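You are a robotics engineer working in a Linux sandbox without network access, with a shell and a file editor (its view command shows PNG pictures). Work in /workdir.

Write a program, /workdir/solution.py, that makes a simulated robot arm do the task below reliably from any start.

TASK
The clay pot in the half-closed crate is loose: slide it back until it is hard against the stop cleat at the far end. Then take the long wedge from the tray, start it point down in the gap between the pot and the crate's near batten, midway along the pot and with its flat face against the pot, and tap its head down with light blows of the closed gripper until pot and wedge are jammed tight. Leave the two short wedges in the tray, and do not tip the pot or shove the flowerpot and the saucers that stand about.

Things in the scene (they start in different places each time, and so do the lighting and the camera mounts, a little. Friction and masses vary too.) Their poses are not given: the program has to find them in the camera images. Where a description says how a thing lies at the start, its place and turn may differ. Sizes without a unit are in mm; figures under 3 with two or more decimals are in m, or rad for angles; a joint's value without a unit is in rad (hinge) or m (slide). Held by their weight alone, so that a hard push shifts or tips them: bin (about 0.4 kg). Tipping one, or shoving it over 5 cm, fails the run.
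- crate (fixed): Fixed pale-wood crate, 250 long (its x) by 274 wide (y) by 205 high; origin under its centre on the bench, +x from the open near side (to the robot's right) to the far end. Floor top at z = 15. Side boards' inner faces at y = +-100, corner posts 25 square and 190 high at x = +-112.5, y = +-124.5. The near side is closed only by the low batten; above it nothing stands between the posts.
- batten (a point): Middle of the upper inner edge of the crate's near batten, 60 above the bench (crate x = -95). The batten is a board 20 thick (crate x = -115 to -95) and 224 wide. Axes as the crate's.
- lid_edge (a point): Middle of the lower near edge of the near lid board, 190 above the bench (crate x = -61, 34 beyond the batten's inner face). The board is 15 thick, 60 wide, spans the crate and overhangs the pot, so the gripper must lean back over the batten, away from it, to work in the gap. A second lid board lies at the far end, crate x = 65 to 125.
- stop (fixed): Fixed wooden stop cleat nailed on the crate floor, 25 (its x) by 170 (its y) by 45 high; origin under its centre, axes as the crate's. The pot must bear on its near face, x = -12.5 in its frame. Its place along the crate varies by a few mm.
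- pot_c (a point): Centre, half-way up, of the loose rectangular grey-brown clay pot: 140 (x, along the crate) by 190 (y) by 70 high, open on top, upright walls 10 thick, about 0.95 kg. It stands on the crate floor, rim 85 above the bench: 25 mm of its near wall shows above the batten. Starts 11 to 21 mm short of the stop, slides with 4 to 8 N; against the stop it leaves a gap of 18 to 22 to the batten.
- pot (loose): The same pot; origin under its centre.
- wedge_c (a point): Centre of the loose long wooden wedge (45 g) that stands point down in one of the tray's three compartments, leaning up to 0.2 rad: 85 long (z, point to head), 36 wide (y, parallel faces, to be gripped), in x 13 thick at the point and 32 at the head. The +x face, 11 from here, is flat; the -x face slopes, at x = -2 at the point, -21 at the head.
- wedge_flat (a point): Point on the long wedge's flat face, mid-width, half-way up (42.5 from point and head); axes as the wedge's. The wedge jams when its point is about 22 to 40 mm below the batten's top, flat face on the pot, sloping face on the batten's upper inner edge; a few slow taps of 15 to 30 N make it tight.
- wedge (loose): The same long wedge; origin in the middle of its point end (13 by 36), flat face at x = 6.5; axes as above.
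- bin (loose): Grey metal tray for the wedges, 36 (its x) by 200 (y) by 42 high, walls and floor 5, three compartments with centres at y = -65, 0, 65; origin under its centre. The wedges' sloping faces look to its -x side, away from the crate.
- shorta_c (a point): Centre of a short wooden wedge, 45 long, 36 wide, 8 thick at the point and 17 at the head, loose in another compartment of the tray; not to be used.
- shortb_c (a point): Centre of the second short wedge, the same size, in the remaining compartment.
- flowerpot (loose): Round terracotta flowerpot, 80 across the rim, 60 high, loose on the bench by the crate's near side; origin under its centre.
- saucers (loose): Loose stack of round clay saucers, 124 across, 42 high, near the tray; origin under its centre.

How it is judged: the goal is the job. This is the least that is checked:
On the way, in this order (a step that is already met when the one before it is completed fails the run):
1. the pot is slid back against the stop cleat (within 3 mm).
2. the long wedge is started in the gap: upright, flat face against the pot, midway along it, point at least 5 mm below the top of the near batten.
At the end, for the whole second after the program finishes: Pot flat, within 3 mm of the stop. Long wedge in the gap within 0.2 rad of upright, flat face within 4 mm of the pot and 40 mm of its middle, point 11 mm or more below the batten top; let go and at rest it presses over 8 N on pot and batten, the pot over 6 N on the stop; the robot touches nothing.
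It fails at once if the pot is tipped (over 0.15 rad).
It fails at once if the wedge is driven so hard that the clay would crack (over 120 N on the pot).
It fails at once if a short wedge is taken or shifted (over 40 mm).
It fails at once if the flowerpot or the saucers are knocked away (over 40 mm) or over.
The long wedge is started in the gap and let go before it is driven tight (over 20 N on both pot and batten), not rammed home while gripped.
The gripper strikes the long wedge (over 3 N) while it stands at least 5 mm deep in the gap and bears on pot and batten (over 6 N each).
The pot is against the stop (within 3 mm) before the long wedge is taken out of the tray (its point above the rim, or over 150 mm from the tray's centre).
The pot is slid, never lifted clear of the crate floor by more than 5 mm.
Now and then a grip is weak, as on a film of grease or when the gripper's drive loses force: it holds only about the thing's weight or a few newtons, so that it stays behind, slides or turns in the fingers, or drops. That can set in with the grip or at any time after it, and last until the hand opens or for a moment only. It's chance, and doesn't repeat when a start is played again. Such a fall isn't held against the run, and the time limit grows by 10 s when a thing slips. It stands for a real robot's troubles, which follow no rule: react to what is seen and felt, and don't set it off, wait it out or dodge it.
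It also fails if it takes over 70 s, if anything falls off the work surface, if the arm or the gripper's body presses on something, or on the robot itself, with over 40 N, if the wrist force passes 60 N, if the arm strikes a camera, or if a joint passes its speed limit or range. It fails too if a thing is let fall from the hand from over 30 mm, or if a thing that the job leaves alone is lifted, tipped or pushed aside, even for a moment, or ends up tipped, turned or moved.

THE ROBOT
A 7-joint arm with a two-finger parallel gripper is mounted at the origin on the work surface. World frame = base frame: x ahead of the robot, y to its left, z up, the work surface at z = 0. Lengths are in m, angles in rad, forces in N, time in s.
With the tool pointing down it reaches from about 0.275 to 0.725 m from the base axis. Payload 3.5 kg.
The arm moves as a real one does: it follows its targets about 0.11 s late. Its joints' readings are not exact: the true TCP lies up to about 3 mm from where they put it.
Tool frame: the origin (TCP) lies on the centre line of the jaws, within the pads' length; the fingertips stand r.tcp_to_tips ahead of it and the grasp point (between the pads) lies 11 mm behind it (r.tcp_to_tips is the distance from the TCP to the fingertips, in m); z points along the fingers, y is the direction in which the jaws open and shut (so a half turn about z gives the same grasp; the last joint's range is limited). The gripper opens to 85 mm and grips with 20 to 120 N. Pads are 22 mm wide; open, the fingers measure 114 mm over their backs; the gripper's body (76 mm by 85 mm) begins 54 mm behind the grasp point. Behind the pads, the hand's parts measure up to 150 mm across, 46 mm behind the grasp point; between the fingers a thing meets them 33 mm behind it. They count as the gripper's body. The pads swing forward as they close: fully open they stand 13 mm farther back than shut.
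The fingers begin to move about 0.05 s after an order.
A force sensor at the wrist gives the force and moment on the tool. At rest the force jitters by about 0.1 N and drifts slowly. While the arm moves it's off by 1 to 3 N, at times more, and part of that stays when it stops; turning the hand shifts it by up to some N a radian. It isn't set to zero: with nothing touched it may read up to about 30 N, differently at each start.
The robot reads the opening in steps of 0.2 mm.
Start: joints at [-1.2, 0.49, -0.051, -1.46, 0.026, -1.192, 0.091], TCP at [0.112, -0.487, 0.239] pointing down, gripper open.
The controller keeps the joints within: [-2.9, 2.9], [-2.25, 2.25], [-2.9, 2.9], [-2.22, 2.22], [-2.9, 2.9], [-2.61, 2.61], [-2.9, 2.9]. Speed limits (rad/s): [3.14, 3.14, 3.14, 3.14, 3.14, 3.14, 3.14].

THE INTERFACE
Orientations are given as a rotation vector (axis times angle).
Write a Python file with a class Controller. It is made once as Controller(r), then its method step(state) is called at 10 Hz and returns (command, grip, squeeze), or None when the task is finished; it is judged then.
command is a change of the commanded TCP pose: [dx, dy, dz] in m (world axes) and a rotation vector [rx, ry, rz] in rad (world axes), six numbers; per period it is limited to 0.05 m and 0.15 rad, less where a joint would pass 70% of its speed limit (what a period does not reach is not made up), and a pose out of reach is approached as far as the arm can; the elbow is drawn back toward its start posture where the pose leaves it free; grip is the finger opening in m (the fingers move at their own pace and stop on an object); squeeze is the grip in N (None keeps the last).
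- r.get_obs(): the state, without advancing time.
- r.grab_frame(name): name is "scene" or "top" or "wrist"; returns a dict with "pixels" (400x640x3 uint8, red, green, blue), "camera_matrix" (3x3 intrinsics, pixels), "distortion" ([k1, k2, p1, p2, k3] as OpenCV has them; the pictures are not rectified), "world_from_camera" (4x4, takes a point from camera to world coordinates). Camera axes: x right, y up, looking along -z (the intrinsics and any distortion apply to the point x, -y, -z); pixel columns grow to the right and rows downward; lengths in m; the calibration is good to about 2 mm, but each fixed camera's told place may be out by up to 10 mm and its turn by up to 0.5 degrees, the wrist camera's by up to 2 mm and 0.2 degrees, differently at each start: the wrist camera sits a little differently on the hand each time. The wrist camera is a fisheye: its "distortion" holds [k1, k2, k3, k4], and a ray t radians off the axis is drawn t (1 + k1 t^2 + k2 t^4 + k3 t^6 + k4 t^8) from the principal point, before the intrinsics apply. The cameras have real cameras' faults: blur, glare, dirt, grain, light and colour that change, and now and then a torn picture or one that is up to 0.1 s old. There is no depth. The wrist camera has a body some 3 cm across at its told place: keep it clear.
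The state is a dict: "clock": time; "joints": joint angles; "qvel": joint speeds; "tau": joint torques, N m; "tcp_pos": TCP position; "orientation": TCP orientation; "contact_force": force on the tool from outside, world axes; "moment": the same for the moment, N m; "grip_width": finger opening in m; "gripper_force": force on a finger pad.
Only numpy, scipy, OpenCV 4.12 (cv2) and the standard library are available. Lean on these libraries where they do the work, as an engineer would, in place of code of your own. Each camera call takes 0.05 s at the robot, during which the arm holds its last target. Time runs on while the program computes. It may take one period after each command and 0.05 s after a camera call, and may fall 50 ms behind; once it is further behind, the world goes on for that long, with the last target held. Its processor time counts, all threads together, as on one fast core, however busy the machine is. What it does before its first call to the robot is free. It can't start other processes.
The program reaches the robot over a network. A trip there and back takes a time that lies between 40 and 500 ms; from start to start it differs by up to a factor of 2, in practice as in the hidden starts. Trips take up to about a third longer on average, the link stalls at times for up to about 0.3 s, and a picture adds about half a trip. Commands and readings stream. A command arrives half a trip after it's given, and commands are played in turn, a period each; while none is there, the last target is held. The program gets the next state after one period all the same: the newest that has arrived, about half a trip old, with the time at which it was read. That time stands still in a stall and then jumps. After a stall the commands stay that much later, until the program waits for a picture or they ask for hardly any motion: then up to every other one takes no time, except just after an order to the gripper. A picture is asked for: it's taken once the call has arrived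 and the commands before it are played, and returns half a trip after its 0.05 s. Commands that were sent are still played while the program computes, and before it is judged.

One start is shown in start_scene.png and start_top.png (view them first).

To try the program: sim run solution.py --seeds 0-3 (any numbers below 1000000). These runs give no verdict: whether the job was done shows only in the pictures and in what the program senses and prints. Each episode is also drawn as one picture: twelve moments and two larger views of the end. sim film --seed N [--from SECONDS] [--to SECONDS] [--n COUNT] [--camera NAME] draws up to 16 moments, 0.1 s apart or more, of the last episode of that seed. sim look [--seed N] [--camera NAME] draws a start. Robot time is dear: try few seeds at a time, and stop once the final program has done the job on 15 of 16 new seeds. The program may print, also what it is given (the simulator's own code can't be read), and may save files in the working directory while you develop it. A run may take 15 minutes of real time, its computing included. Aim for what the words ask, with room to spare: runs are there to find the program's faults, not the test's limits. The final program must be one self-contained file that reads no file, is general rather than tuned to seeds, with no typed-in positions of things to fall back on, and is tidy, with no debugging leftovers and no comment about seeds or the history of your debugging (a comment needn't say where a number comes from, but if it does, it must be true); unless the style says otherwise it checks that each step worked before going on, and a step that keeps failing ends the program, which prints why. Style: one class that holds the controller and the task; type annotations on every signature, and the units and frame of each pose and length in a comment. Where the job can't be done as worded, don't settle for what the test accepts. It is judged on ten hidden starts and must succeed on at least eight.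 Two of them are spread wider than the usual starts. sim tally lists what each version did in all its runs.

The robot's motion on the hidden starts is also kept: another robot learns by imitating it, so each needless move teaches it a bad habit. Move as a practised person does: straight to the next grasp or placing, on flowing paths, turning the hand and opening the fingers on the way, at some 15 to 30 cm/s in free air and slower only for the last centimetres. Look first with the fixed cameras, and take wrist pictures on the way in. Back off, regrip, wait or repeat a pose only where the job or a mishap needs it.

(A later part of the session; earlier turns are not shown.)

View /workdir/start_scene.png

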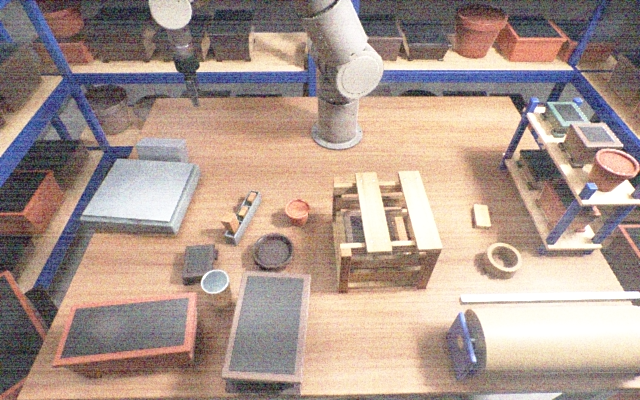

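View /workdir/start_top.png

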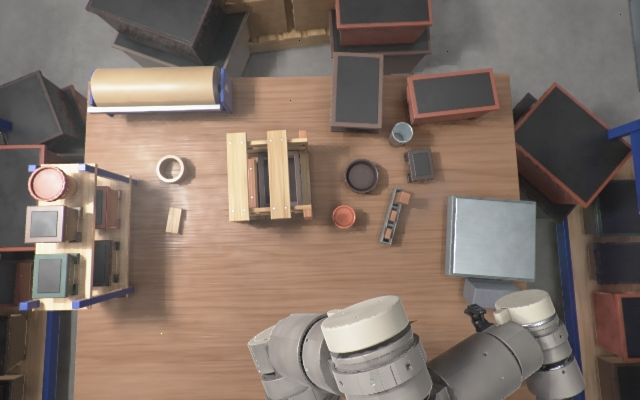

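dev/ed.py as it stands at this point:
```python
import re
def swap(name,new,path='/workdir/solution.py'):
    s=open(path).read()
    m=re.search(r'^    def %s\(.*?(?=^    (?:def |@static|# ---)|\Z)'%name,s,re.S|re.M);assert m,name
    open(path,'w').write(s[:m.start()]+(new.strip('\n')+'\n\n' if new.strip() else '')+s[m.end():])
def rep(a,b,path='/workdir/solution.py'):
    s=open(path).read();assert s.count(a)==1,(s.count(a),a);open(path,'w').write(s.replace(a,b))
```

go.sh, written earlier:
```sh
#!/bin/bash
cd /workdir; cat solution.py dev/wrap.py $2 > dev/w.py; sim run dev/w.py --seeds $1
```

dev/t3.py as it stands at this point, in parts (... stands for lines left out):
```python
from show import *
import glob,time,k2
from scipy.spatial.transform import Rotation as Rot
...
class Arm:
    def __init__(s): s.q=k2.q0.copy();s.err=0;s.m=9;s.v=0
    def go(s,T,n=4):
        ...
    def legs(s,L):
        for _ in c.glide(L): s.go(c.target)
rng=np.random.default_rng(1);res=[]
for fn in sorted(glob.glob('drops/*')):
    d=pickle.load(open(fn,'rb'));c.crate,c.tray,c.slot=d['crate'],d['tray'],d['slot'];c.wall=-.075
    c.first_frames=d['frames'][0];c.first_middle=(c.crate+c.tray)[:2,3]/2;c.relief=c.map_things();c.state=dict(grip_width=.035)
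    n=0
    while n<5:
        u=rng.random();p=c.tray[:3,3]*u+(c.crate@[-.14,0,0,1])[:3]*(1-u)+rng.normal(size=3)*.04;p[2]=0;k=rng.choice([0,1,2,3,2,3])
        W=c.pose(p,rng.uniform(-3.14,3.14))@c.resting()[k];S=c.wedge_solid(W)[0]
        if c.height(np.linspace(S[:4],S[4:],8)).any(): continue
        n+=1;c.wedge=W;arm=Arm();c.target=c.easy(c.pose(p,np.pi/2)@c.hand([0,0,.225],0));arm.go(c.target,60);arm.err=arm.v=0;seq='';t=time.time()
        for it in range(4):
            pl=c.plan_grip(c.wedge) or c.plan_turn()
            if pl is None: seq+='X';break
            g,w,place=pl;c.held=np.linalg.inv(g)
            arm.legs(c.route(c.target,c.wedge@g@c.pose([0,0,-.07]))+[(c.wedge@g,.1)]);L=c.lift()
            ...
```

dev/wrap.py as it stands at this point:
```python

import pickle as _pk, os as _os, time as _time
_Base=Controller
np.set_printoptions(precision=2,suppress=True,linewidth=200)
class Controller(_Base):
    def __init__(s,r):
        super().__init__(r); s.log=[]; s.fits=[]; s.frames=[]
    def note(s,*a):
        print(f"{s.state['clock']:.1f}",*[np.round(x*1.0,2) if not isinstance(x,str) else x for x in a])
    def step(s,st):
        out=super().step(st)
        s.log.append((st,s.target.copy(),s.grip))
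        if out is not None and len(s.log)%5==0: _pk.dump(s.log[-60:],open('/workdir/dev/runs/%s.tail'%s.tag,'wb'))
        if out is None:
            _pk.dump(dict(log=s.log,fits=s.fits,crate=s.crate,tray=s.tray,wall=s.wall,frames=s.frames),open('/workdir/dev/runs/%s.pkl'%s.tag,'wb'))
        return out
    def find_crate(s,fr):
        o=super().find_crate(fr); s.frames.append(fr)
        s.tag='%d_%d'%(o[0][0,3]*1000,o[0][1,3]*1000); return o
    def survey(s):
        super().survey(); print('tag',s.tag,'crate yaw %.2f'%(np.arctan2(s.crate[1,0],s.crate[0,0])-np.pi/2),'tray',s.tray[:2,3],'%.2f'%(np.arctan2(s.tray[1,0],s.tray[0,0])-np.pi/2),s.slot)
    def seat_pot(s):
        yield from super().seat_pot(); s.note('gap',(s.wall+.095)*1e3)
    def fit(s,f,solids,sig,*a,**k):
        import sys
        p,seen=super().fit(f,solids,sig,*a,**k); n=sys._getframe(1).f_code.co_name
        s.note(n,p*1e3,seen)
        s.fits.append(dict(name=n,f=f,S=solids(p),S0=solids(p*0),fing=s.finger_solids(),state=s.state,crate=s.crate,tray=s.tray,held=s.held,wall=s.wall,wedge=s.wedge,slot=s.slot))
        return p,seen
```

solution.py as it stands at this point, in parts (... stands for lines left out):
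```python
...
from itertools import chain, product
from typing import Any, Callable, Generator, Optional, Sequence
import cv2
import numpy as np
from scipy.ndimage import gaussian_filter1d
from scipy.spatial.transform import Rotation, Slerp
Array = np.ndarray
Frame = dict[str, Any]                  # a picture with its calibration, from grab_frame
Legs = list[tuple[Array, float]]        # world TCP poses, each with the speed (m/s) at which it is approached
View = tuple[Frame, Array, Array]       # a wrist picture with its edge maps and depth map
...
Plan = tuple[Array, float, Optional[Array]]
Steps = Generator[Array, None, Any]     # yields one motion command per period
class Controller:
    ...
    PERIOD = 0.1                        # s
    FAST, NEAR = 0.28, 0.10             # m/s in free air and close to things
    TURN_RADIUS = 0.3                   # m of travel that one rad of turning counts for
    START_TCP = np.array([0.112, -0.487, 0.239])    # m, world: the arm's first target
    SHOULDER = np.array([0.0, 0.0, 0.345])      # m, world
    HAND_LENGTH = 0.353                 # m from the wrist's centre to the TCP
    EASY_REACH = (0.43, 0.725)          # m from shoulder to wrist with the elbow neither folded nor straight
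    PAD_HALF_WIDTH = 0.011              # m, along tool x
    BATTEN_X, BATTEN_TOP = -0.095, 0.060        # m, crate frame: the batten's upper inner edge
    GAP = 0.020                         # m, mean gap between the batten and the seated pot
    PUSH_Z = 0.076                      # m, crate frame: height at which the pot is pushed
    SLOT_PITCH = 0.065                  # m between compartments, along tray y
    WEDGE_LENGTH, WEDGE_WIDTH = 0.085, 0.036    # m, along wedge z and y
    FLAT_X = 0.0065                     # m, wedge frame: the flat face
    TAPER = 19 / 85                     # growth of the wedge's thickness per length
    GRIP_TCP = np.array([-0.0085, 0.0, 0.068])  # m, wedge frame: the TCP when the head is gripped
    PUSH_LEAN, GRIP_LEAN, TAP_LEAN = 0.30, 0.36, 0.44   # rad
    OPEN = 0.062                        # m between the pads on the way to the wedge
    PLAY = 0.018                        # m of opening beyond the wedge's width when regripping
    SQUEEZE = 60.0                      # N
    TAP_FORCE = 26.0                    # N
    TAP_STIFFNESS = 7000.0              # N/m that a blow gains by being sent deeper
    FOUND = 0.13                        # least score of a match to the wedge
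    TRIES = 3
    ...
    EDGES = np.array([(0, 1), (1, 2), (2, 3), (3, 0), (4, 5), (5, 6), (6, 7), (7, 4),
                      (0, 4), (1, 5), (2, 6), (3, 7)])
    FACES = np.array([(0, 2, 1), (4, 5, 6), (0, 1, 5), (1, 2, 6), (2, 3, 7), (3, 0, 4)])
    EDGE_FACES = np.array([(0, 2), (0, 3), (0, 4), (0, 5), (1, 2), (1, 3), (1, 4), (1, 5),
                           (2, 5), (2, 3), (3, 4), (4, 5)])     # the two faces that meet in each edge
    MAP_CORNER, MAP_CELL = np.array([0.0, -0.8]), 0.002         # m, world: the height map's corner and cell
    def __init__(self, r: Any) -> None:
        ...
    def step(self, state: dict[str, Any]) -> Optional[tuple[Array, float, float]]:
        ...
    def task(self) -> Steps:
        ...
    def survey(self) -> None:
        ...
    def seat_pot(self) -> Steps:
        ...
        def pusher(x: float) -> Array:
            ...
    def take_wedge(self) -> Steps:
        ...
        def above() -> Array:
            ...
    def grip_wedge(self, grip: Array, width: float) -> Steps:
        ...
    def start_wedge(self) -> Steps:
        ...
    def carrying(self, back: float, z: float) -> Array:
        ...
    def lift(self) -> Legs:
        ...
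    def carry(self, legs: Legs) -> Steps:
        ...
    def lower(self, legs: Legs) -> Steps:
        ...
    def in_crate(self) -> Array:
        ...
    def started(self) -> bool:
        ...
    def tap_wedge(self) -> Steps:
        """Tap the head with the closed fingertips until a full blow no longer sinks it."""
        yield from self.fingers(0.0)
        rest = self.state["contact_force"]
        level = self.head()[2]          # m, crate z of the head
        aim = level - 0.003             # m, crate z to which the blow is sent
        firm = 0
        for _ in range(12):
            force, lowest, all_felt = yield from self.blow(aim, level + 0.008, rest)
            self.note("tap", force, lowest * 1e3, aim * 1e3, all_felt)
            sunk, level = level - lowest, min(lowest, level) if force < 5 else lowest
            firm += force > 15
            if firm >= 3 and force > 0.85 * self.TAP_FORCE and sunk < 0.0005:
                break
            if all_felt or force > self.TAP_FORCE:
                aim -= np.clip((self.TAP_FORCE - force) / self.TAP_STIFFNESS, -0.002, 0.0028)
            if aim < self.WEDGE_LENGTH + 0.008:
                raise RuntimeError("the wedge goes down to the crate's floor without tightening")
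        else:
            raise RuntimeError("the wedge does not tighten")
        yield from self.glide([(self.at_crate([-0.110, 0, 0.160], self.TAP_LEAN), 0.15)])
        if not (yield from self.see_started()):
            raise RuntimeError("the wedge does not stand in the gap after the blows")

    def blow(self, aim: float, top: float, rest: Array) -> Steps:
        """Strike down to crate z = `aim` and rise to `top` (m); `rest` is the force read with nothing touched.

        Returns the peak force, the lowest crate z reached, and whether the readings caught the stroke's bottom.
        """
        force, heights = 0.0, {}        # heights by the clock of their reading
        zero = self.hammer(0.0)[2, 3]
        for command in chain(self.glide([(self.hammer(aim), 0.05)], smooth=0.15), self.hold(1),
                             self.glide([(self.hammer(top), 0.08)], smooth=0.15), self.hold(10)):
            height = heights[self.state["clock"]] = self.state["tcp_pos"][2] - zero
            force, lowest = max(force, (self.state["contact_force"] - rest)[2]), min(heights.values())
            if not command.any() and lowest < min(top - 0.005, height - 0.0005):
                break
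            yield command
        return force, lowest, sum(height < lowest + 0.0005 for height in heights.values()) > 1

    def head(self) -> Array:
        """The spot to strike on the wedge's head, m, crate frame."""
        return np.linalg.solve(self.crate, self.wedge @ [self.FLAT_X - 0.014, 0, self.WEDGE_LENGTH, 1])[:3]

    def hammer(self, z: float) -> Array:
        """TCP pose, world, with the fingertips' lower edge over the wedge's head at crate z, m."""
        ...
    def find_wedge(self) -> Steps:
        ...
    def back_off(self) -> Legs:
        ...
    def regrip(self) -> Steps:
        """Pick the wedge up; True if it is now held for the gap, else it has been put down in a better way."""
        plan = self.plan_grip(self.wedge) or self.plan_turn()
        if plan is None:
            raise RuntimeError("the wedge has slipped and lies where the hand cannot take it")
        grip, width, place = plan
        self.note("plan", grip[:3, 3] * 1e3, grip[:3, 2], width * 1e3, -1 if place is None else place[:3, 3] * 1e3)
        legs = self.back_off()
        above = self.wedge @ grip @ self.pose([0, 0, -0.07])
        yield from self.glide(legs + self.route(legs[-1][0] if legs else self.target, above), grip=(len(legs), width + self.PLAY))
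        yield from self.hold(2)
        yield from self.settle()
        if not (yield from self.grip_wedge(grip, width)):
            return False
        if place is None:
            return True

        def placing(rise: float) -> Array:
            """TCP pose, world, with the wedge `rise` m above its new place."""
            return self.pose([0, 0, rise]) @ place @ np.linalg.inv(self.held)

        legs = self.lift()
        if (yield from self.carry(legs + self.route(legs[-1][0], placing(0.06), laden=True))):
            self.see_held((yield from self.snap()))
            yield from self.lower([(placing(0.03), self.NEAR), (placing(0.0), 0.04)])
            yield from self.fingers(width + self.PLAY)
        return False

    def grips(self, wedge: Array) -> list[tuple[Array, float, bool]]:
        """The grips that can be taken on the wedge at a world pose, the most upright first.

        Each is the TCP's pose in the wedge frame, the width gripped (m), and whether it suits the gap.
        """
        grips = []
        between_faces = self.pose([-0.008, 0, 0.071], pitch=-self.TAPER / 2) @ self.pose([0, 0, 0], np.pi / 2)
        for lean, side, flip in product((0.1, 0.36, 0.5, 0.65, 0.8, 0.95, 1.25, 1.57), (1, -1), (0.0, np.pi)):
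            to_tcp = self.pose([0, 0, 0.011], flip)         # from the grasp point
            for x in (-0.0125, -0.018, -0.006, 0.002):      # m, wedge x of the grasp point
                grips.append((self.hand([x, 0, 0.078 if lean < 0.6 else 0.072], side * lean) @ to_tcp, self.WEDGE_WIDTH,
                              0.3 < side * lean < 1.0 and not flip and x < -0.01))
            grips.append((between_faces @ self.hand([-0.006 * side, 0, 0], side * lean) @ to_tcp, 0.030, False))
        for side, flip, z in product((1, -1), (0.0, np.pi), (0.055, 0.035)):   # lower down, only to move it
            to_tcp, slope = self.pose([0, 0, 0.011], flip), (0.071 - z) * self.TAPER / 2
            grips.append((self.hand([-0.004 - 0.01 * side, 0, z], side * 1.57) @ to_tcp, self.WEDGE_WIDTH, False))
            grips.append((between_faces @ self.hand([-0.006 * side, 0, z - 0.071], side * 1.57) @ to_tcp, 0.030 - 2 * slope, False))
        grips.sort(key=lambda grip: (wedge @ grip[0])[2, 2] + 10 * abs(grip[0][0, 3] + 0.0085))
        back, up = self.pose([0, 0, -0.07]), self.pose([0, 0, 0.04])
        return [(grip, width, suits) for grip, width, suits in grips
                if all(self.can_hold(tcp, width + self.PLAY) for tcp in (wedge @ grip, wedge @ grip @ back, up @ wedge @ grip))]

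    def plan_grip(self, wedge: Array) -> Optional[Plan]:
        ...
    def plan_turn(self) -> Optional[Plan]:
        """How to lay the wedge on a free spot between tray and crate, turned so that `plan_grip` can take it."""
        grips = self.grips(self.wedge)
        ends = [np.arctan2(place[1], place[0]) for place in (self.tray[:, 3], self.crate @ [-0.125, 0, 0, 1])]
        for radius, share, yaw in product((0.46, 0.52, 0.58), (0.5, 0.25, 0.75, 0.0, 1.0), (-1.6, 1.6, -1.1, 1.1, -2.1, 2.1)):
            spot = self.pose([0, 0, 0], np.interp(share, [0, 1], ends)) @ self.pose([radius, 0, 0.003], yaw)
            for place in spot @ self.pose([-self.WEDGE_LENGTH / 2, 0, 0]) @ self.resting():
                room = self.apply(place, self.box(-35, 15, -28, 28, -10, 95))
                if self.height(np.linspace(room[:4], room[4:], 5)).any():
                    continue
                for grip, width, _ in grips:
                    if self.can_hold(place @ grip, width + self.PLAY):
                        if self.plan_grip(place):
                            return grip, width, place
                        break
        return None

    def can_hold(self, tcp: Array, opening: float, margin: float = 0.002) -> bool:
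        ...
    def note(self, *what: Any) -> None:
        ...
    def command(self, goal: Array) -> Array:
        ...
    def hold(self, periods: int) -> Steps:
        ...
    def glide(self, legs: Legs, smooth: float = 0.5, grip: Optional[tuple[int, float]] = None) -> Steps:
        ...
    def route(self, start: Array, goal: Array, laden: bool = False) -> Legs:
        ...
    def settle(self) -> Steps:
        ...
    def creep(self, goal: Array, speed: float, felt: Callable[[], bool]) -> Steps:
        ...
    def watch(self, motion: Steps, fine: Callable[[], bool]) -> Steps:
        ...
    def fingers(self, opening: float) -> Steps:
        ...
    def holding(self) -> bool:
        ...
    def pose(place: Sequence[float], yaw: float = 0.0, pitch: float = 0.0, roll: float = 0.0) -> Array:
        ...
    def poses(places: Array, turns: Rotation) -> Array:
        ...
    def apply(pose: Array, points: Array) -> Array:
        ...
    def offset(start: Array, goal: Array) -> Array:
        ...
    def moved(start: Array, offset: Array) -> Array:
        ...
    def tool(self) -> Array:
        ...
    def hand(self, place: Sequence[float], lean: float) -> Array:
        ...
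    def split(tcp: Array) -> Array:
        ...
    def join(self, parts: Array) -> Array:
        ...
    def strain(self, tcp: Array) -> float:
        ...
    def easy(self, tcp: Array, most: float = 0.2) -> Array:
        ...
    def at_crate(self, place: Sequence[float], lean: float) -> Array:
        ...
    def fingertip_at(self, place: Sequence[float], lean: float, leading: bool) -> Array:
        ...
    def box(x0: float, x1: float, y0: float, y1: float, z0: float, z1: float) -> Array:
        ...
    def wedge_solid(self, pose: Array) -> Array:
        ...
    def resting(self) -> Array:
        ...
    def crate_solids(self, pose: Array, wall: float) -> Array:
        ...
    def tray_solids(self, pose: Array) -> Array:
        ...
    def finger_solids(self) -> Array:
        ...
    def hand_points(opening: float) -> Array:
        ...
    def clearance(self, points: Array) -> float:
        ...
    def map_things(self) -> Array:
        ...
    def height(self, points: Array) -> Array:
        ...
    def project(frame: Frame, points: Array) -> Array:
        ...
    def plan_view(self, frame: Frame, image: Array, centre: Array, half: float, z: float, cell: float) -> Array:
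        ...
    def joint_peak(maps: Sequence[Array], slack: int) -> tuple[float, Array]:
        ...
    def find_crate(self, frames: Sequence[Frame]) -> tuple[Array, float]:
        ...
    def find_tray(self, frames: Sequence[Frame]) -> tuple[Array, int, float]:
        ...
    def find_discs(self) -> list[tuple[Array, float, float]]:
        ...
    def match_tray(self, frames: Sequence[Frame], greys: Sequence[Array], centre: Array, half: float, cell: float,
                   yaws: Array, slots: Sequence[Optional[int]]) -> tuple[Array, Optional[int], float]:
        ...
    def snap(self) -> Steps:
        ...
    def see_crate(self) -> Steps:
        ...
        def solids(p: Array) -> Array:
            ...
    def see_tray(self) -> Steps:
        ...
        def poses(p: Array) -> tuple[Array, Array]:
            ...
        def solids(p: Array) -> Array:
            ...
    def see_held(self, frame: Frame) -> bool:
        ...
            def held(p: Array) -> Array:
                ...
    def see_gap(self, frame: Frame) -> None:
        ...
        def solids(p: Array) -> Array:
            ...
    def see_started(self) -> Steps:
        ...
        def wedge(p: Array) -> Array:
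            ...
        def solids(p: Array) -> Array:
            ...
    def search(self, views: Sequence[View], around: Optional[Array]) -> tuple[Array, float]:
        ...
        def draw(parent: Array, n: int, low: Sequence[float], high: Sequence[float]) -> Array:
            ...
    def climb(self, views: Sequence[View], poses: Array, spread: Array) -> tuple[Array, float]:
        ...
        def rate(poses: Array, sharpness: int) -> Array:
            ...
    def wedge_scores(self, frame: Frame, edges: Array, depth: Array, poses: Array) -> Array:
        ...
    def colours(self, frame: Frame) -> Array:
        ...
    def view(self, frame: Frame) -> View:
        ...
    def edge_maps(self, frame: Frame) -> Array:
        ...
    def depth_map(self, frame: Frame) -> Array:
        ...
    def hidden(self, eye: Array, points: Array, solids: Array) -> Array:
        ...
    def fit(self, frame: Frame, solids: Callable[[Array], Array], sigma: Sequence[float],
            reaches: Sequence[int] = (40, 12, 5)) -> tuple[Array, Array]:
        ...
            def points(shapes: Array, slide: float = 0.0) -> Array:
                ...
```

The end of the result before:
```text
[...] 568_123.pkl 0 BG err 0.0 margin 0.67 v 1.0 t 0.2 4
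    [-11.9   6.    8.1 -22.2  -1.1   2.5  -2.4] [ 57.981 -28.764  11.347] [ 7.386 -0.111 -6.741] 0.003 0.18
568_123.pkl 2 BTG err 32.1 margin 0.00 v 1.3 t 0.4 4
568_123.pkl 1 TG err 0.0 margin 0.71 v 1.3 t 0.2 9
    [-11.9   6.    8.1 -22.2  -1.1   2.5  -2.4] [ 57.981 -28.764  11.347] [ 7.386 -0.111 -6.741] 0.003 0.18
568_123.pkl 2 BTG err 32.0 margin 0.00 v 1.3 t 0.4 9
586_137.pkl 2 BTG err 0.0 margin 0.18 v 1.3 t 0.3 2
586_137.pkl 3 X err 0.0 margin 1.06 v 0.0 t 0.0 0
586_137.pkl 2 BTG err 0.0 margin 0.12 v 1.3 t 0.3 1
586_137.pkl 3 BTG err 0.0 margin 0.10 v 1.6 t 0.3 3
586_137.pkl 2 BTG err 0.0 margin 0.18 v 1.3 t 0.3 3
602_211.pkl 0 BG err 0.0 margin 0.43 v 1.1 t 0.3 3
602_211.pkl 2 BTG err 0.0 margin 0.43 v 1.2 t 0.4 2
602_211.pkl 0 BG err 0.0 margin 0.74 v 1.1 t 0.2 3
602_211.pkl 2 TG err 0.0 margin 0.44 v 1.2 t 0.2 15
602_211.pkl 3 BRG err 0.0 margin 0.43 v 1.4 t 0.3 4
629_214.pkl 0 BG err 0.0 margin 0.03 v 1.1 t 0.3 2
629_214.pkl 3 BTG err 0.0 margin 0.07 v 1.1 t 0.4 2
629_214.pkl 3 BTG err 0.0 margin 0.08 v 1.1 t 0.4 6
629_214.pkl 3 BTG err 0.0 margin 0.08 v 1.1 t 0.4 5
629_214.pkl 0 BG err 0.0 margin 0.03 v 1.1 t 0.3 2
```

```bash
cd /workdir/dev; cat > p6.py <<'E'
from ed import *
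swap('plan_grip','''
    def plan_direct(self, wedge: Array) -> Optional[Plan]:
        """How to take the wedge from a world pose straight to the gap."""
        in_gap = self.crate @ self.pose([self.wall - self.FLAT_X - 0.002, 0, 0.045])
        plans = [(grip, width, None) for grip, width, suits in self.grips(wedge)
                 if suits and self.can_hold(in_gap @ grip, width, -0.002)]
        return min(plans, key=lambda plan: (wedge @ plan[0])[2, 2] + 2 * plan[0][2, 2], default=None)

    def plan_stand(self, wedge: Array) -> Optional[Plan]:
        """How to take the wedge from a world pose and stand it in its compartment, for `plan_direct`."""
        grips = self.grips(wedge)
        for roll, yaw in product((0.0, 0.25, -0.25), (0.0, np.pi)):
            slot = self.tray @ self.pose([0, self.slot * self.SLOT_PITCH, 0], yaw)
            place = slot @ self.pose([0.002, 0, 0.022], roll=roll)
            plans = [(grip, width, place) for grip, width, _ in grips
                     if self.strain(place @ grip) < 0 and self.can_hold(place @ grip, width + self.PLAY)]
            if plans and self.plan_direct(slot @ self.pose([0.004, 0, 0.006], pitch=-0.1)):
                return min(plans, key=lambda plan: (wedge @ plan[0])[2, 2] + (place @ plan[0])[2, 2])
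        return None
''')
rep("self.plan_grip(self.wedge) or self.plan_turn()","self.plan_direct(self.wedge) or self.plan_stand(self.wedge) or self.plan_turn()")
rep("if self.plan_grip(place):","if self.plan_direct(place) or self.plan_stand(place):")
rep("turned so that `plan_grip` can take it","turned so that the other plans work")
rep("above = self.wedge @ grip @ self.pose([0, 0, -0.07])","above = self.easy(self.wedge @ grip @ self.pose([0, 0, -0.07]))")
rep('''                if all(self.can_hold(tcp, width + self.PLAY) for tcp in (wedge @ grip, wedge @ grip @ back, up @ wedge @ grip))]''',
'''                if self.can_hold(wedge @ grip, width + self.PLAY)
                and all(self.can_hold(self.easy(tcp), width + self.PLAY) for tcp in (wedge @ grip @ back, up @ wedge @ grip))]''')
rep("pl=c.plan_grip(c.wedge)","pl=c.plan_direct(c.wedge) or c.plan_stand(c.wedge)","t3.py")
rep("c.wedge@g@c.pose([0,0,-.07])","c.easy(c.wedge@g@c.pose([0,0,-.07]))","t3.py")
rep("    def fit(s","""    def snap(s):
        f=yield from super().snap(); s.snaps=getattr(s,'snaps',[])+[(f,s.state)]; return f
    def search(s,views,around):
        W,sc=super().search(views,around)
        s.fits.append(dict(name='search',f=views[-1][0],S=s.wedge_solid(W),fing=s.finger_solids()));return W,sc
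    def fit(s""","wrap.py")
rep("frames=s.frames)","frames=s.frames,snaps=getattr(s,'snaps',[]))","wrap.py")
E
python3 p6.py; OMP_NUM_THREADS=1 python3 t3.py | awk '{print $3}' | sort | uniq -c; ./go.sh 13-16 | grep -v resync
```

```text
      2 8.1
      7 BG
      2 BRG
     16 BTG
      1 G
      3 TG
     11 X
seed 13: ran (23.47 s, 0.54 s of it while the program computed)
  peaks (forces smoothed over 0.04 s; joint_speed as a share of its limit): {'wrist_N': 26.43, 'joint_speed': 0.21}
  printed:
    tag 649_101 crate yaw -0.15 tray [ 0.56 -0.31] -0.40 1
    3.6 see_crate [-4.74 12.59  1.49 -7.22 -2.14] [0.44 0.58 0.54 0.64 0.62]
    5.9 gap 21.0
    8.4 see_tray [ -3.09   2.15   0.2  -23.35   0.63   1.12  -0.81   6.54] [0.76 0.53 0.68]
    12.5 see_held [  1.63  -0.85  -3.02 -23.04] [0.81]
    12.5 see_gap [-0.14  0.14  0.26 -2.04] [0.37 0.58 0.48 0.53 0.54 0.67]
    15.4 started? 0.2 [-80.67   1.91  34.45] [0.   0.01 1.  ]
    15.4 see_started [-0.15 -0.12  0.21  0.02 -0.62  1.17  0.52 -5.71 -3.03] [0.39 0.53 0.46 0.48 0.52 0.58]
    17.0 tap 1.84 117.93 117.78 1.0
    18.1 tap 13.19 116.54 114.98 1.0
    18.9 tap 17.24 116.0 113.15 1.0
    19.8 tap 25.08 115.43 111.9 1.0
    20.1 tap 3.12 116.01 111.76 0.0
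    20.8 tap 25.95 115.24 111.76 1.0
    22.0 started? 0.18 [-81.35   1.2   30.53] [ 0. -0.  1.]
    22.0 see_started [  0.25  -0.07  -0.14  -0.08  -0.06   2.83   3.02 -14.5   -1.05] [0.4  0.59 0.49 0.51 0.5  0.57]
    Done: the pot is against the stop and the wedge is tight.
seed 14: ran (24.81 s, 0.51 s of it while the program computed)
  peaks (forces smoothed over 0.04 s; joint_speed as a share of its limit): {'wrist_N': 26.78, 'joint_speed': 0.27}
  printed:
    tag 669_87 crate yaw 0.20 tray [ 0.53 -0.21] -0.40 0
    3.7 see_crate [-9.67  2.32  1.43  4.74  0.97] [0.49 0.56 0.49 0.49 0.64]
    6.2 gap 22.13
    8.6 see_tray [-4.88 -2.7  -0.06 -1.52  1.11  3.36 19.77  5.33] [0.72 0.52 0.65]
    12.6 see_held [  0.09  -0.68   0.23 -11.47] [0.72]
    12.6 see_gap [-0.23 -0.11  0.54 -1.11] [0.45 0.59 0.41 0.49 0.68 0.61]
    15.5 started? 0.19 [-80.96   0.71  25.1 ] [0. 0. 1.]
    15.5 see_started [ 0.03 -0.33  0.09 -0.42  0.76 -0.09 -0.8  -2.31  6.23] [0.46 0.51 0.39 0.47 0.64 0.62]
    17.0 tap 1.22 107.91 107.08 0.0
    17.4 tap 1.27 108.5 107.08 0.0
    18.0 tap 3.76 107.55 107.08 1.0
    18.4 tap 1.08 108.56 104.28 0.0
    19.0 tap 14.3 106.38 104.28 1.0
    19.4 tap 1.15 106.93 102.61 0.0
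    20.0 tap 20.15 105.81 102.61 1.0
    20.3 tap 2.88 106.37 101.77 0.0
    21.1 tap 20.43 105.63 101.77 1.0
    21.5 tap 0.94 106.85 100.98 0.0
    22.2 tap 30.62 105.13 100.98 1.0
    23.3 started? 0.19 [-80.45   1.13  23.93] [ 0.   -0.01  1.  ]
    23.3 see_started [  0.04  -0.28   0.16   0.    -0.52  -0.73  -2.01   3.24 -17.15] [0.47 0.55 0.43 0.49 0.68 0.62]
    Done: the pot is against the stop and the wedge is tight.
seed 15: ran (23.71 s, 0.45 s of it while the program computed)
  peaks (forces smoothed over 0.04 s; joint_speed as a share of its limit): {'wrist_N': 26.3, 'joint_speed': 0.21}
  printed:
    tag 524_234 crate yaw -0.05 tray [ 0.51 -0.25] -0.40 0
    3.7 see_crate [ -3.22   6.26  -0.32 -19.06  -7.16] [0.56 0.48 0.51 0.6  0.61]
    6.3 gap 23.63
    9.4 see_tray [-3.69 -1.55 -0.21  8.31 -0.65 -0.54  2.88  7.85] [0.72 0.52 0.66]
    13.8 see_held [  0.26  -2.19  -2.4  -29.91] [0.82]
    13.8 see_gap [-0.91  0.58  2.04 -1.51] [0.42 0.53 0.43 0.58 0.47 0.65]
    16.6 started? 0.19 [-80.5    3.97  21.89] [0.   0.05 1.  ]
    16.6 see_started [  0.28   0.22   0.17   0.89  -1.94  -1.21  15.31 -14.5   23.51] [0.44 0.55 0.42 0.49 0.53 0.62]
    18.3 tap 3.91 103.11 102.72 1.0
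    19.2 tap 19.86 101.53 99.92 1.0
    19.6 tap 0.7 102.85 99.04 0.0
    20.2 tap 22.43 101.2 99.04 1.0
    20.6 tap 0.77 102.56 98.53 0.0
    21.2 tap 26.05 100.96 98.53 1.0
    22.2 started? 0.19 [-80.37   2.38  19.12] [0.   0.03 1.  ]
    22.2 see_started [ 0.35 -0.36  0.27 -0.4  -0.53 -1.21 -4.92 -0.17 18.64] [0.47 0.53 0.44 0.57 0.38 0.6 ]
    Done: the pot is against the stop and the wedge is tight.
seed 16: ran (23.05 s, 0.46 s of it while the program computed)
  peaks (forces smoothed over 0.04 s; joint_speed as a share of its limit): {'wrist_N': 25.59, 'joint_speed': 0.21}
  printed:
    tag 553_189 crate yaw -0.10 tray [ 0.52 -0.26] -0.30 0
    3.6 see_crate [ 2.22 10.53  0.19 -7.71 -7.22] [0.45 0.51 0.53 0.62 0.58]
    6.0 gap 21.65
    8.7 see_tray [ -0.37   4.24   0.15  22.15  -0.06  -1.14 -10.26  -2.8 ] [0.72 0.55 0.75]
    13.2 see_held [  0.5   -0.76  -2.54 -23.65] [0.81]
    13.2 see_gap [-0.19 -0.45  1.75 -1.32] [0.47 0.52 0.5  0.61 0.47 0.65]
    16.2 started? 0.18 [-79.08   1.32  24.52] [0.   0.01 1.  ]
    16.2 see_started [-0.16 -0.13  0.51  0.31 -0.43  0.49 -5.39 -9.98  6.92] [0.45 0.53 0.47 0.59 0.52 0.57]
    17.8 tap 3.13 107.62 107.45 1.0
    18.7 tap 16.03 106.16 104.65 1.0
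    19.1 tap 0.65 107.67 103.22 0.0
    19.7 tap 22.43 105.53 103.22 1.0
    20.5 tap 25.4 105.26 102.71 1.0
    21.6 started? 0.19 [-80.35   2.96  22.33] [0.   0.04 1.  ]
    21.6 see_started [ 0.03  0.09  0.24 -0.16 -1.79  0.68  9.2  -1.56 11.03] [0.41 0.49 0.49 0.58 0.44 0.58]
    Done: the pot is against the stop and the wedge is tight.
seed 13 drawn, picture: /workdir/pics/film_39_13.png
seed 14 drawn, picture: /workdir/pics/film_39_14.png
seed 15 drawn, picture: /workdir/pics/film_39_15.png
seed 16 drawn, picture: /workdir/pics/film_39_16.png
4 run
```

```bash
cd /workdir/dev; cat > p7.py <<'E'
from ed import *
swap('blow','''
    def blow(self, aim: float, top: float, rest: Array) -> Steps:
        """Strike down to crate z = `aim` and rise to `top` (m); `rest` is the force read with nothing touched.

        Returns the peak force, the lowest crate z reached, and whether the readings caught the stroke's bottom.
        """
        force, heights = 0.0, {}        # heights by the clock of their reading
        zero = self.hammer(0.0)[2, 3]
        yield from self.glide([(self.hammer(aim), 0.05)], smooth=0.15)
        for command in chain(self.hold(1), self.glide([(self.hammer(top), 0.08)], smooth=0.15), self.hold(8)):
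            height = heights[self.state["clock"]] = self.state["tcp_pos"][2] - zero
            force, lowest = max(force, (self.state["contact_force"] - rest)[2]), min(heights.values())
            if len(heights) > 2 and not command.any() and lowest < min(top - 0.005, height - 0.0005):
                break
            yield command
        return force, lowest, sum(height < lowest + 0.0005 for height in heights.values()) > 1
''')
rep("aim = level - 0.003 ","aim = level - 0.004 ")
E
python3 p7.py; cat > stage.py <<'E'

_B2=Controller
class Controller(_B2):
    n=0;done=False
    def mode(s):
        M=STAGE
        return M[min(M,key=lambda k:abs(k[0]-int(s.tag.split('_')[0]))+abs(k[1]-int(s.tag.split('_')[1])))]
    def step(s,st):
        out=super().step(st)
        if out and s.gripped>.02 and isinstance(s.mode(),int):
            s.n+=1
            if s.mode()<=s.n<s.mode()+3: s.forced=True; out=(out[0],.039,out[2])
        return out
    def holding(s):
        if isinstance(s.mode(),int) and s.mode()<=s.n<s.mode()+6 and s.state['grip_width']>.031: return True
        return super().holding()
    def see_gap(s,f):
        super().see_gap(f)
        if not s.done and s.mode() in ('turn','perch'):
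            s.done=True;s.held=s.pose([0,0,0],pitch=.0)@s.held@s.pose([.017,0,0]);s.bad=s.mode()=='perch'
    def lower(s,legs):
        yield from super().lower(legs)
        if getattr(s,'bad',0):
            s.bad=0;s.wedge=s.pose([0,0,-.02])@s.wedge
            yield from s.hold(3)
E
(echo "STAGE={(538,231):'perch',(568,123):4,(602,211):19,(482,224):17}"; cat stage.py) > st.py; sed -i 's/^_B2/\n_B2/' st.py; (echo; cat st.py) > st2.py; ./go.sh 5-7 dev/st2.py | grep -vE "resync|see_gap|see_crate|gap"
```

```text
seed 5: stopped at 14.32 s: the force at the wrist passed 60 N (14.32 s, 0.12 s of it while the program computed)
  peaks (forces smoothed over 0.04 s; joint_speed as a share of its limit): {'wrist_N': 61.73, 'joint_speed': 0.35}
  printed:
    tag 538_231 crate yaw -0.15 tray [ 0.51 -0.23] 0.00 -1
    8.9 see_tray [ 2.37  0.88 -0.89 25.58  1.49  1.86 13.03 -5.39] [0.73 0.52 0.68]
    13.3 see_held [  1.98  -1.15  -2.45 -25.78] [0.8]
seed 6: stopped at 70.00 s: out of time (70.0 s, 5.95 s of it while the program computed)
  peaks (forces smoothed over 0.04 s; joint_speed as a share of its limit): {'wrist_N': 36.81, 'joint_speed': 0.34}
  printed:
    tag 568_123 crate yaw -0.10 tray [ 0.61 -0.29] -0.30 0
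    8.8 see_tray [ 2.13  3.38  1.02  5.61 -0.78 -1.96 -2.25  3.63] [0.6  0.46 0.64]
    13.5 search 0.21 [ 611.92 -284.78    7.05] [-0.31  0.06  0.95]
    13.5 plan [-8.62  0.   67.71] [ 0.35  0.   -0.94] 36.0 -1.0
    26.5 see_held [  2.39  -1.22  -2.15 -83.68] [0.49]
    26.5 see_held [  2.75  -1.29  -2.86 166.26] [0.48]
    26.5 see_held [  1.09  -1.32  -5.48 102.71] [0.4]
    26.5 see_held [ -3.27  -0.42   1.62 -80.88] [0.43]
    27.4 see_held [  3.38  -1.45  -2.9  -92.95] [0.5]
    27.4 see_held [  3.18  -1.35  -2.81 158.96] [0.49]
    27.4 see_held [  0.69  -0.28  -5.02 116.51] [0.39]
    27.4 see_held [ -0.49  -1.25  -0.93 -61.83] [0.42]
    28.1 see_held [  3.21  -1.47  -2.93 -98.17] [0.51]
    28.1 see_held [  3.    -1.29  -2.92 149.96] [0.49]
    28.1 see_held [ -4.88  -1.36  -3.68 242.33] [0.45]
    28.1 see_held [  0.11  -1.4   -4.41 -82.93] [0.43]
    31.1 started? 0.17 [-107.21    2.69   77.56] [-0.83  0.09  0.55]
    31.4 started? 0.17 [-103.59    2.87   73.73] [-0.66  0.12  0.74]
    34.3 search 0.19 [565.18  45.16  26.66] [ 0.   -0.04  1.  ]
    37.6 started? 0.17 [-105.03    3.96   73.33] [-0.82  0.1   0.56]
    38.0 started? 0.17 [-100.77    3.56   70.56] [-0.56  0.09  0.82]
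    38.0 plan [-3.    0.   34.99] [ 1.  0. -0.] 36.0 [501.87 -16.97   9.5 ]
    49.4 see_held [-1.85 -1.05  1.1  48.15] [0.33]
    49.4 see_held [  -1.24   -1.06   -7.5  -129.74] [0.42]
    49.4 see_held [-1.54 -1.17 -7.67 77.01] [0.36]
    49.4 see_held [ 1.96  0.13 -1.76 44.43] [0.33]
    54.1 search 0.2 [516.43 -50.42  15.46] [-0.86 -0.03  0.5 ]
    54.1 plan [-3.    0.   34.99] [ 1.  0. -0.] 36.0 [501.87 -16.97   9.5 ]
    67.4 see_held [ -1.28  -0.32  -2.14 -82.47] [0.63]
    67.4 see_held [-0.58  1.05 -1.21 76.44] [0.63]
    67.4 see_held [  -1.39   -0.23   -1.37 -306.8 ] [0.59]
    67.4 see_held [ -3.17  -0.1  -10.59  64.2 ] [0.56]
seed 7: ran (66.16 s, 5.72 s of it while the program computed)
  peaks (forces smoothed over 0.04 s; joint_speed as a share of its limit): {'wrist_N': 25.18, 'joint_speed': 0.44}
  printed:
    tag 602_211 crate yaw -0.20 tray [ 0.51 -0.2 ] -0.76 -1
    8.8 see_tray [ 0.9  -2.41 -0.42  0.65  0.17 -3.79  2.09 -0.86] [0.73 0.5  0.76]
    15.3 search 0.22 [533.76  45.29  18.  ] [ 0. -1.  0.]
    15.3 plan [-3.98  5.   35.22] [ 0.  1. -0.] 21.95 [500.06  45.83  21.  ]
    25.6 see_held [ 0.93 -0.58  1.94 10.66] [0.68]
    34.0 search 0.2 [501.7  45.7  18. ] [0. 1. 0.]
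    34.0 plan [-7.15 -1.89 63.38] [ 0.08 -0.72 -0.69] 30.0 [ 562.39 -245.31   21.58]
    42.5 see_held [-4.52 -1.44  3.21 -7.84] [0.65]
    42.5 see_held [ -4.71  -1.45   3.41 243.74] [0.67]
    48.1 search 0.21 [ 552.68 -244.43    5.74] [-0.28  0.03  0.96]
    48.1 plan [-8.62  0.   67.71] [ 0.35  0.   -0.94] 36.0 -1.0
    56.1 see_held [ 0.37 -1.72  0.07 22.95] [0.76]
    59.0 started? 0.18 [-83.53   1.32  33.13] [0.   0.01 1.  ]
    59.0 see_started [  0.38  -0.12  -0.13  -0.65   0.26  -0.11  13.03 -22.56  15.14] [0.35 0.54 0.49 0.37 0.62 0.58]
    60.8 tap 3.61 114.19 113.69 1.0
    61.7 tap 18.01 112.84 110.89 1.0
    62.5 tap 20.31 112.35 109.74 1.0
    63.3 tap 24.9 112.04 108.93 1.0
    64.3 started? 0.19 [-72.51   1.6   38.97] [0.19 0.03 0.98]
    64.7 started? 0.18 [-83.26   1.04  31.12] [0.   0.01 1.  ]
    64.7 see_started [ 0.46 -0.03  0.27 -0.56  1.08 -2.4   4.71 -5.72 20.53] [0.4  0.58 0.49 0.46 0.66 0.62]
    Done: the pot is against the stop and the wedge is tight.
seed 5 drawn, picture: /workdir/pics/film_42_5.png
seed 6 drawn, picture: /workdir/pics/film_42_6.png
seed 7 drawn, picture: /workdir/pics/film_42_7.png
3 run
```

```bash
cd /workdir/dev; python3 show.py log 602_211 15 26 | awk 'NR%3==0'; python3 show.py searchsee_held 602_211; sim film --seed 6 --from 13 --to 40 --n 16 --camera wrist
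```

View /workdir/dev/z.png

View /workdir/pics/part_1_6.png

```text
16.98 [-152.3  -28.5  221.9] [-152.5  -29.9  224. ] [0.7 0.3 0.1] 85 85.0 0 q4 -1.09
17.28 [-154.7  -11.1  199.4] [-152.9  -27.7  220.1] [ 0.2 -0.6  0.6] 40 73.8 0 q4 -1.11
17.57 [-157.7   11.6  170.2] [-155.5   -8.9  196.6] [ 1.5  0.4 -0.2] 40 40.0 0 q4 -1.24
17.88 [-160.7   34.3  140.9] [-158.4   14.6  166.9] [ 2.5  1.  -0.5] 40 40.0 0 q4 -1.40
18.18 [-163.7   57.   111.7] [-161.1   37.1  137.9] [ 3.2  1.4 -0.6] 40 40.0 0 q4 -1.53
18.48 [-166.4   76.8   86.1] [-164.1   58.8  109.7] [2.9 3.7 0.6] 40 40.0 0 q4 -1.65
18.78 [-166.8   80.2   81.8] [-166.2   76.6   87.6] [ 3.2  3.3 -0.1] 40 40.0 0 q4 -1.74
19.08 [-166.8   80.2   81.8] [-167.7   80.7   82.4] [ 2.7  3.1 -0.3] 40 40.0 0 q4 -1.74
19.38 [-166.8   80.2   81.8] [-166.9   79.8   82.1] [ 2.7  3.2 -0.2] 40 40.0 0 q4 -1.73
19.68 [-166.8   80.2   81.8] [-167.1   80.1   82.1] [ 3.2  3.3 -0.2] 40 40.0 0 q4 -1.72
19.98 [-166.8   80.2   81.8] [-167.1   80.1   82.1] [ 2.9  3.2 -0.2] 40 40.0 0 q4 -1.71
20.27 [-166.8   80.1   66.4] [-167.1   80.1   81.9] [ 3.2  3.2 -0.1] 40 40.0 0 q4 -1.70
20.57 [-166.9   80.1   33.5] [-166.2   78.1   63.5] [1.9 2.9 0.7] 40 40.0 0 q4 -1.70
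20.88 [-166.9   80.1   13.4] [-167.    80.    30.4] [3.2 3.5 0.4] 40 40.0 0 q4 -1.71
21.18 [-166.9   80.1   11.8] [-168.4   81.2   12.7] [0.4 2.8 1.3] 0 40.0 0 q4 -1.71
21.48 [-166.9   80.1   12.1] [-166.4   79.8   12.6] [3.2 3.3 0.3] 0 21.3 58 q4 -1.70
21.78 [-166.9   80.1   34.6] [-167.1   80.4   12.7] [ 2.6  3.  -0.8] 0 21.3 58 q4 -1.70
22.02 [-167.2   79.9   85.5] [-167.6   81.    31.4] [ 3.   3.7 -0.4] 0 21.3 58 q4 -1.69
22.38 [-170.4   77.6  140.2] [-167.8   81.    86.5] [ 2.5  3.8 -0.8] 0 21.3 58 q4 -1.66
22.68 [-174.6   74.8  166. ] [-170.5   77.8  141.6] [ 1.9  3.3 -0.3] 0 21.3 58 q4 -1.63
22.98 [-178.8   71.9  178.2] [-175.    75.5  167.5] [ 1.6  5.1 -0.7] 0 21.3 58 q4 -1.62
23.27 [-182.9   69.   183.5] [-179.2   72.8  179.4] [ 2.1  5.5 -0.4] 0 21.3 58 q4 -1.61
23.58 [-187.1   66.1  182.7] [-183.4   69.5  185.1] [1.1 5.7 0.5] 0 21.3 58 q4 -1.61
23.88 [-191.3   63.2  175.9] [-187.4   65.9  185. ] [ 0.4  6.3 -0.2] 0 21.3 58 q4 -1.62
24.18 [-195.5   60.4  162.7] [-191.6   62.7  179.8] [-0.9  5.3  0.7] 0 21.3 58 q4 -1.63
24.48 [-199.6   57.5  140.7] [-195.9   59.6  166.4] [-1.   6.7  0.5] 0 21.3 58 q4 -1.65
24.78 [-203.6   54.7   94.7] [-200.1   56.2  144.3] [-1.8  5.7  0.4] 0 21.3 58 q4 -1.67
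25.08 [-205.    53.8   74.8] [-203.9   53.6   98.7] [-3.2  4.7 -2.1] 0 21.3 58 q4 -1.72
25.69 [-205.    53.6   69.2] [-205.3   53.5   75.8] [-2.8  4.3 -0.1] 0 21.3 58 q4 -1.72
25.99 [-205.2   52.8   44.2] [-205.3   52.5   65.6] [-2.3  4.8 -0.3] 0 21.3 58 q4 -1.71
picture: /workdir/dev/pics/part_0_6.png
```

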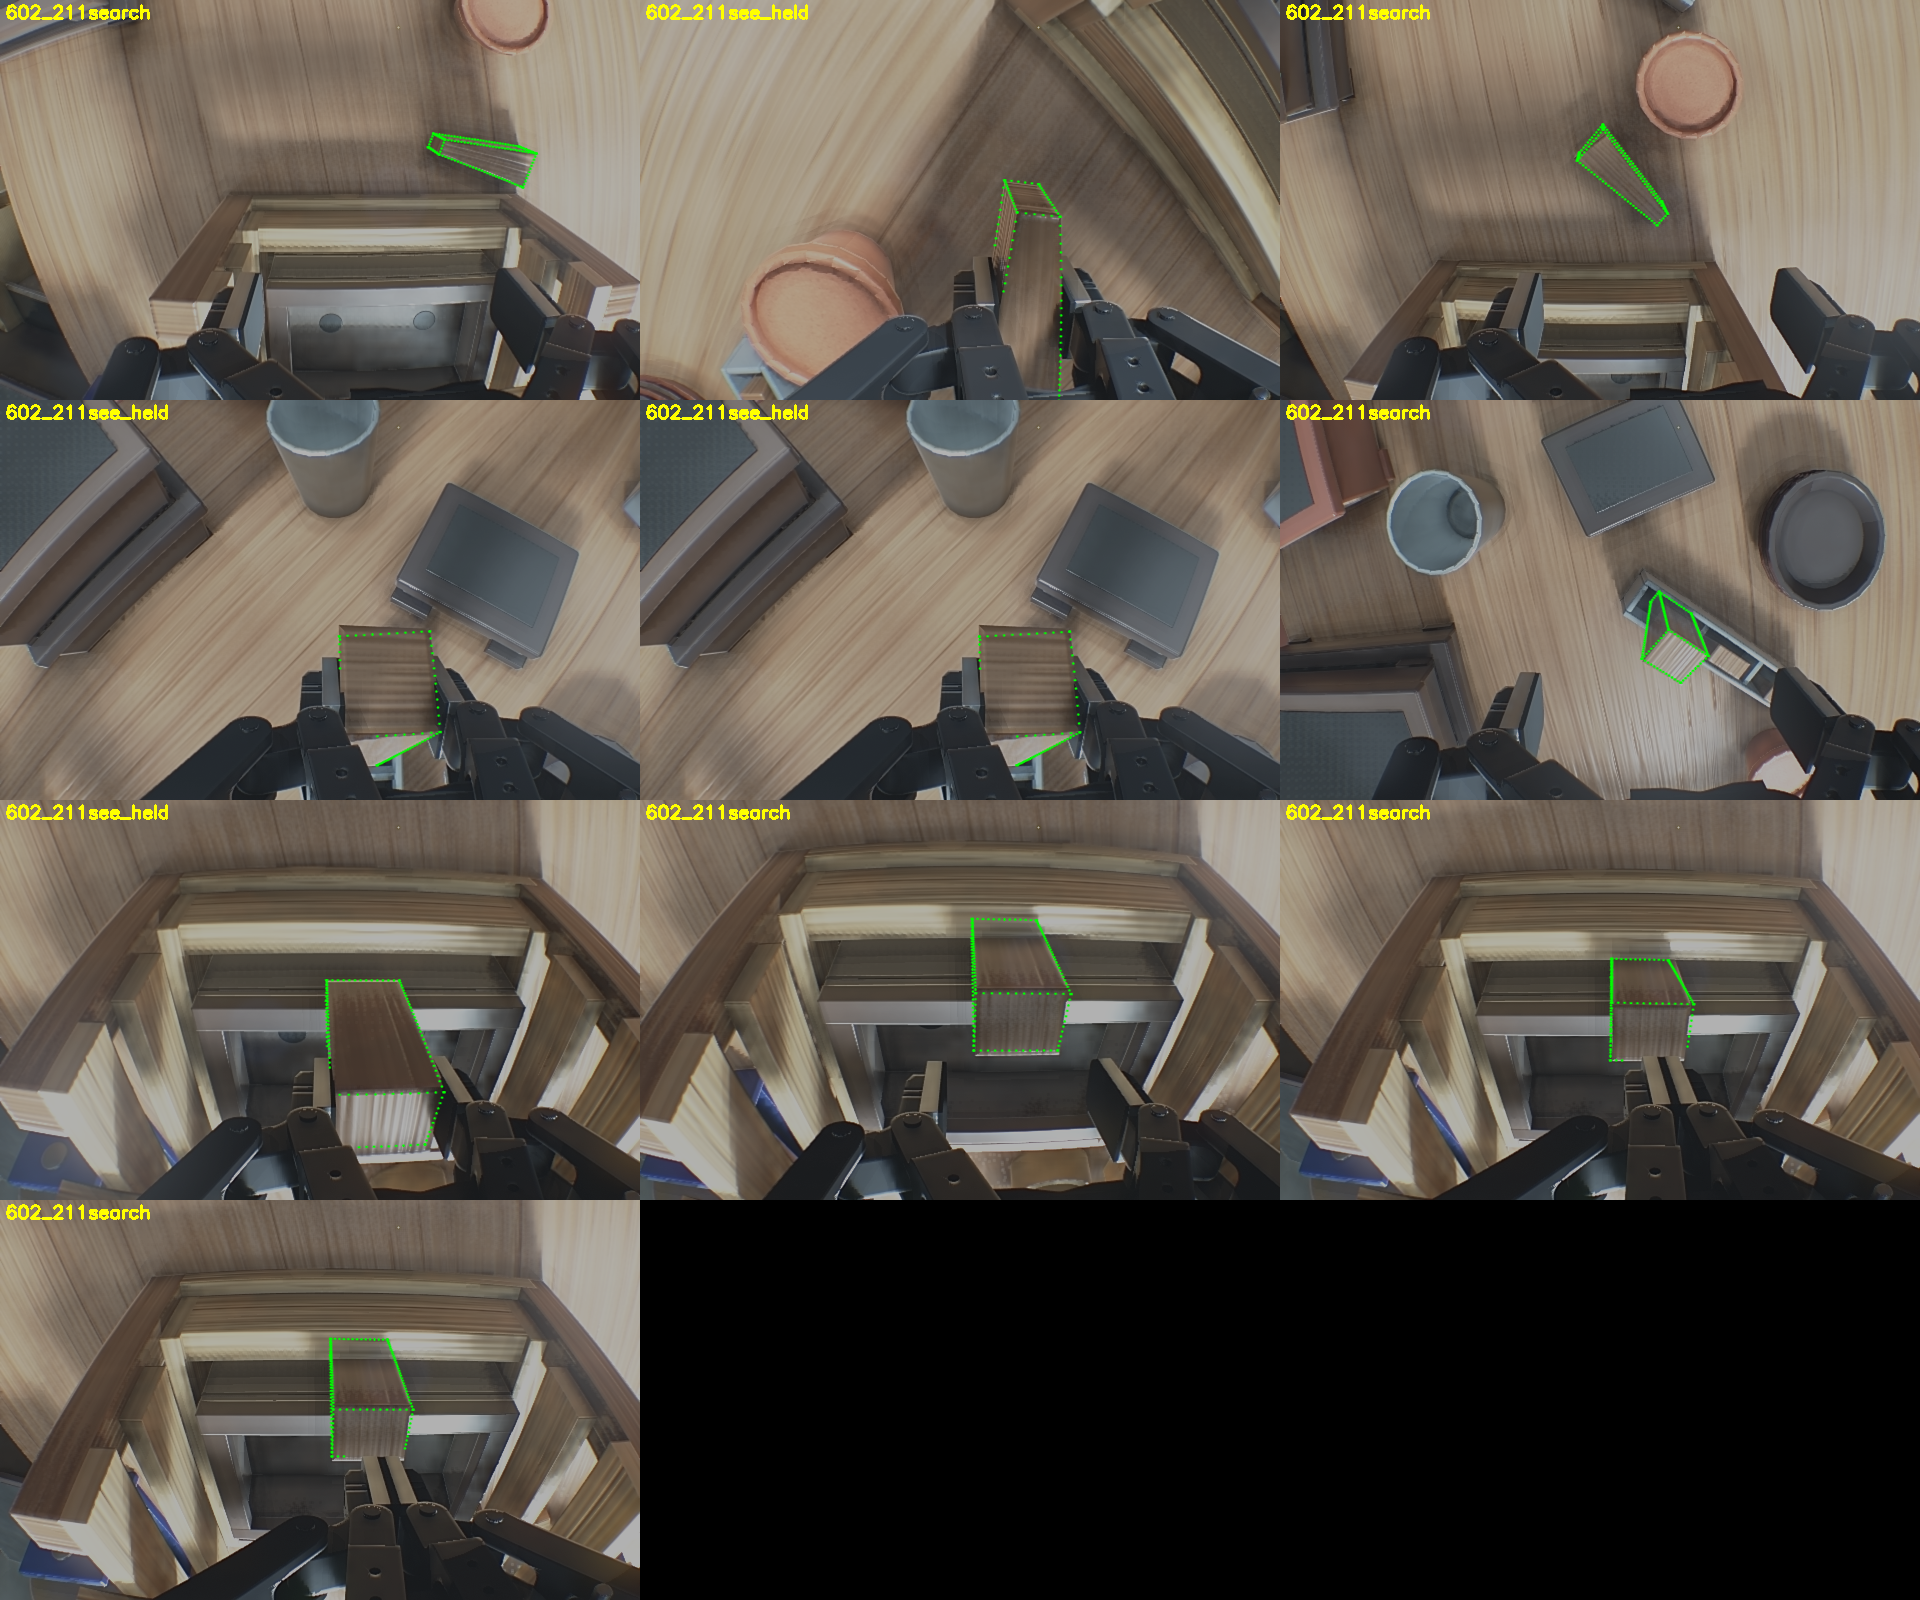

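```text
The path /workdir/pics/part_1_6.png does not exist. Please provide a valid path.
```

View /workdir/dev/pics/part_0_6.png

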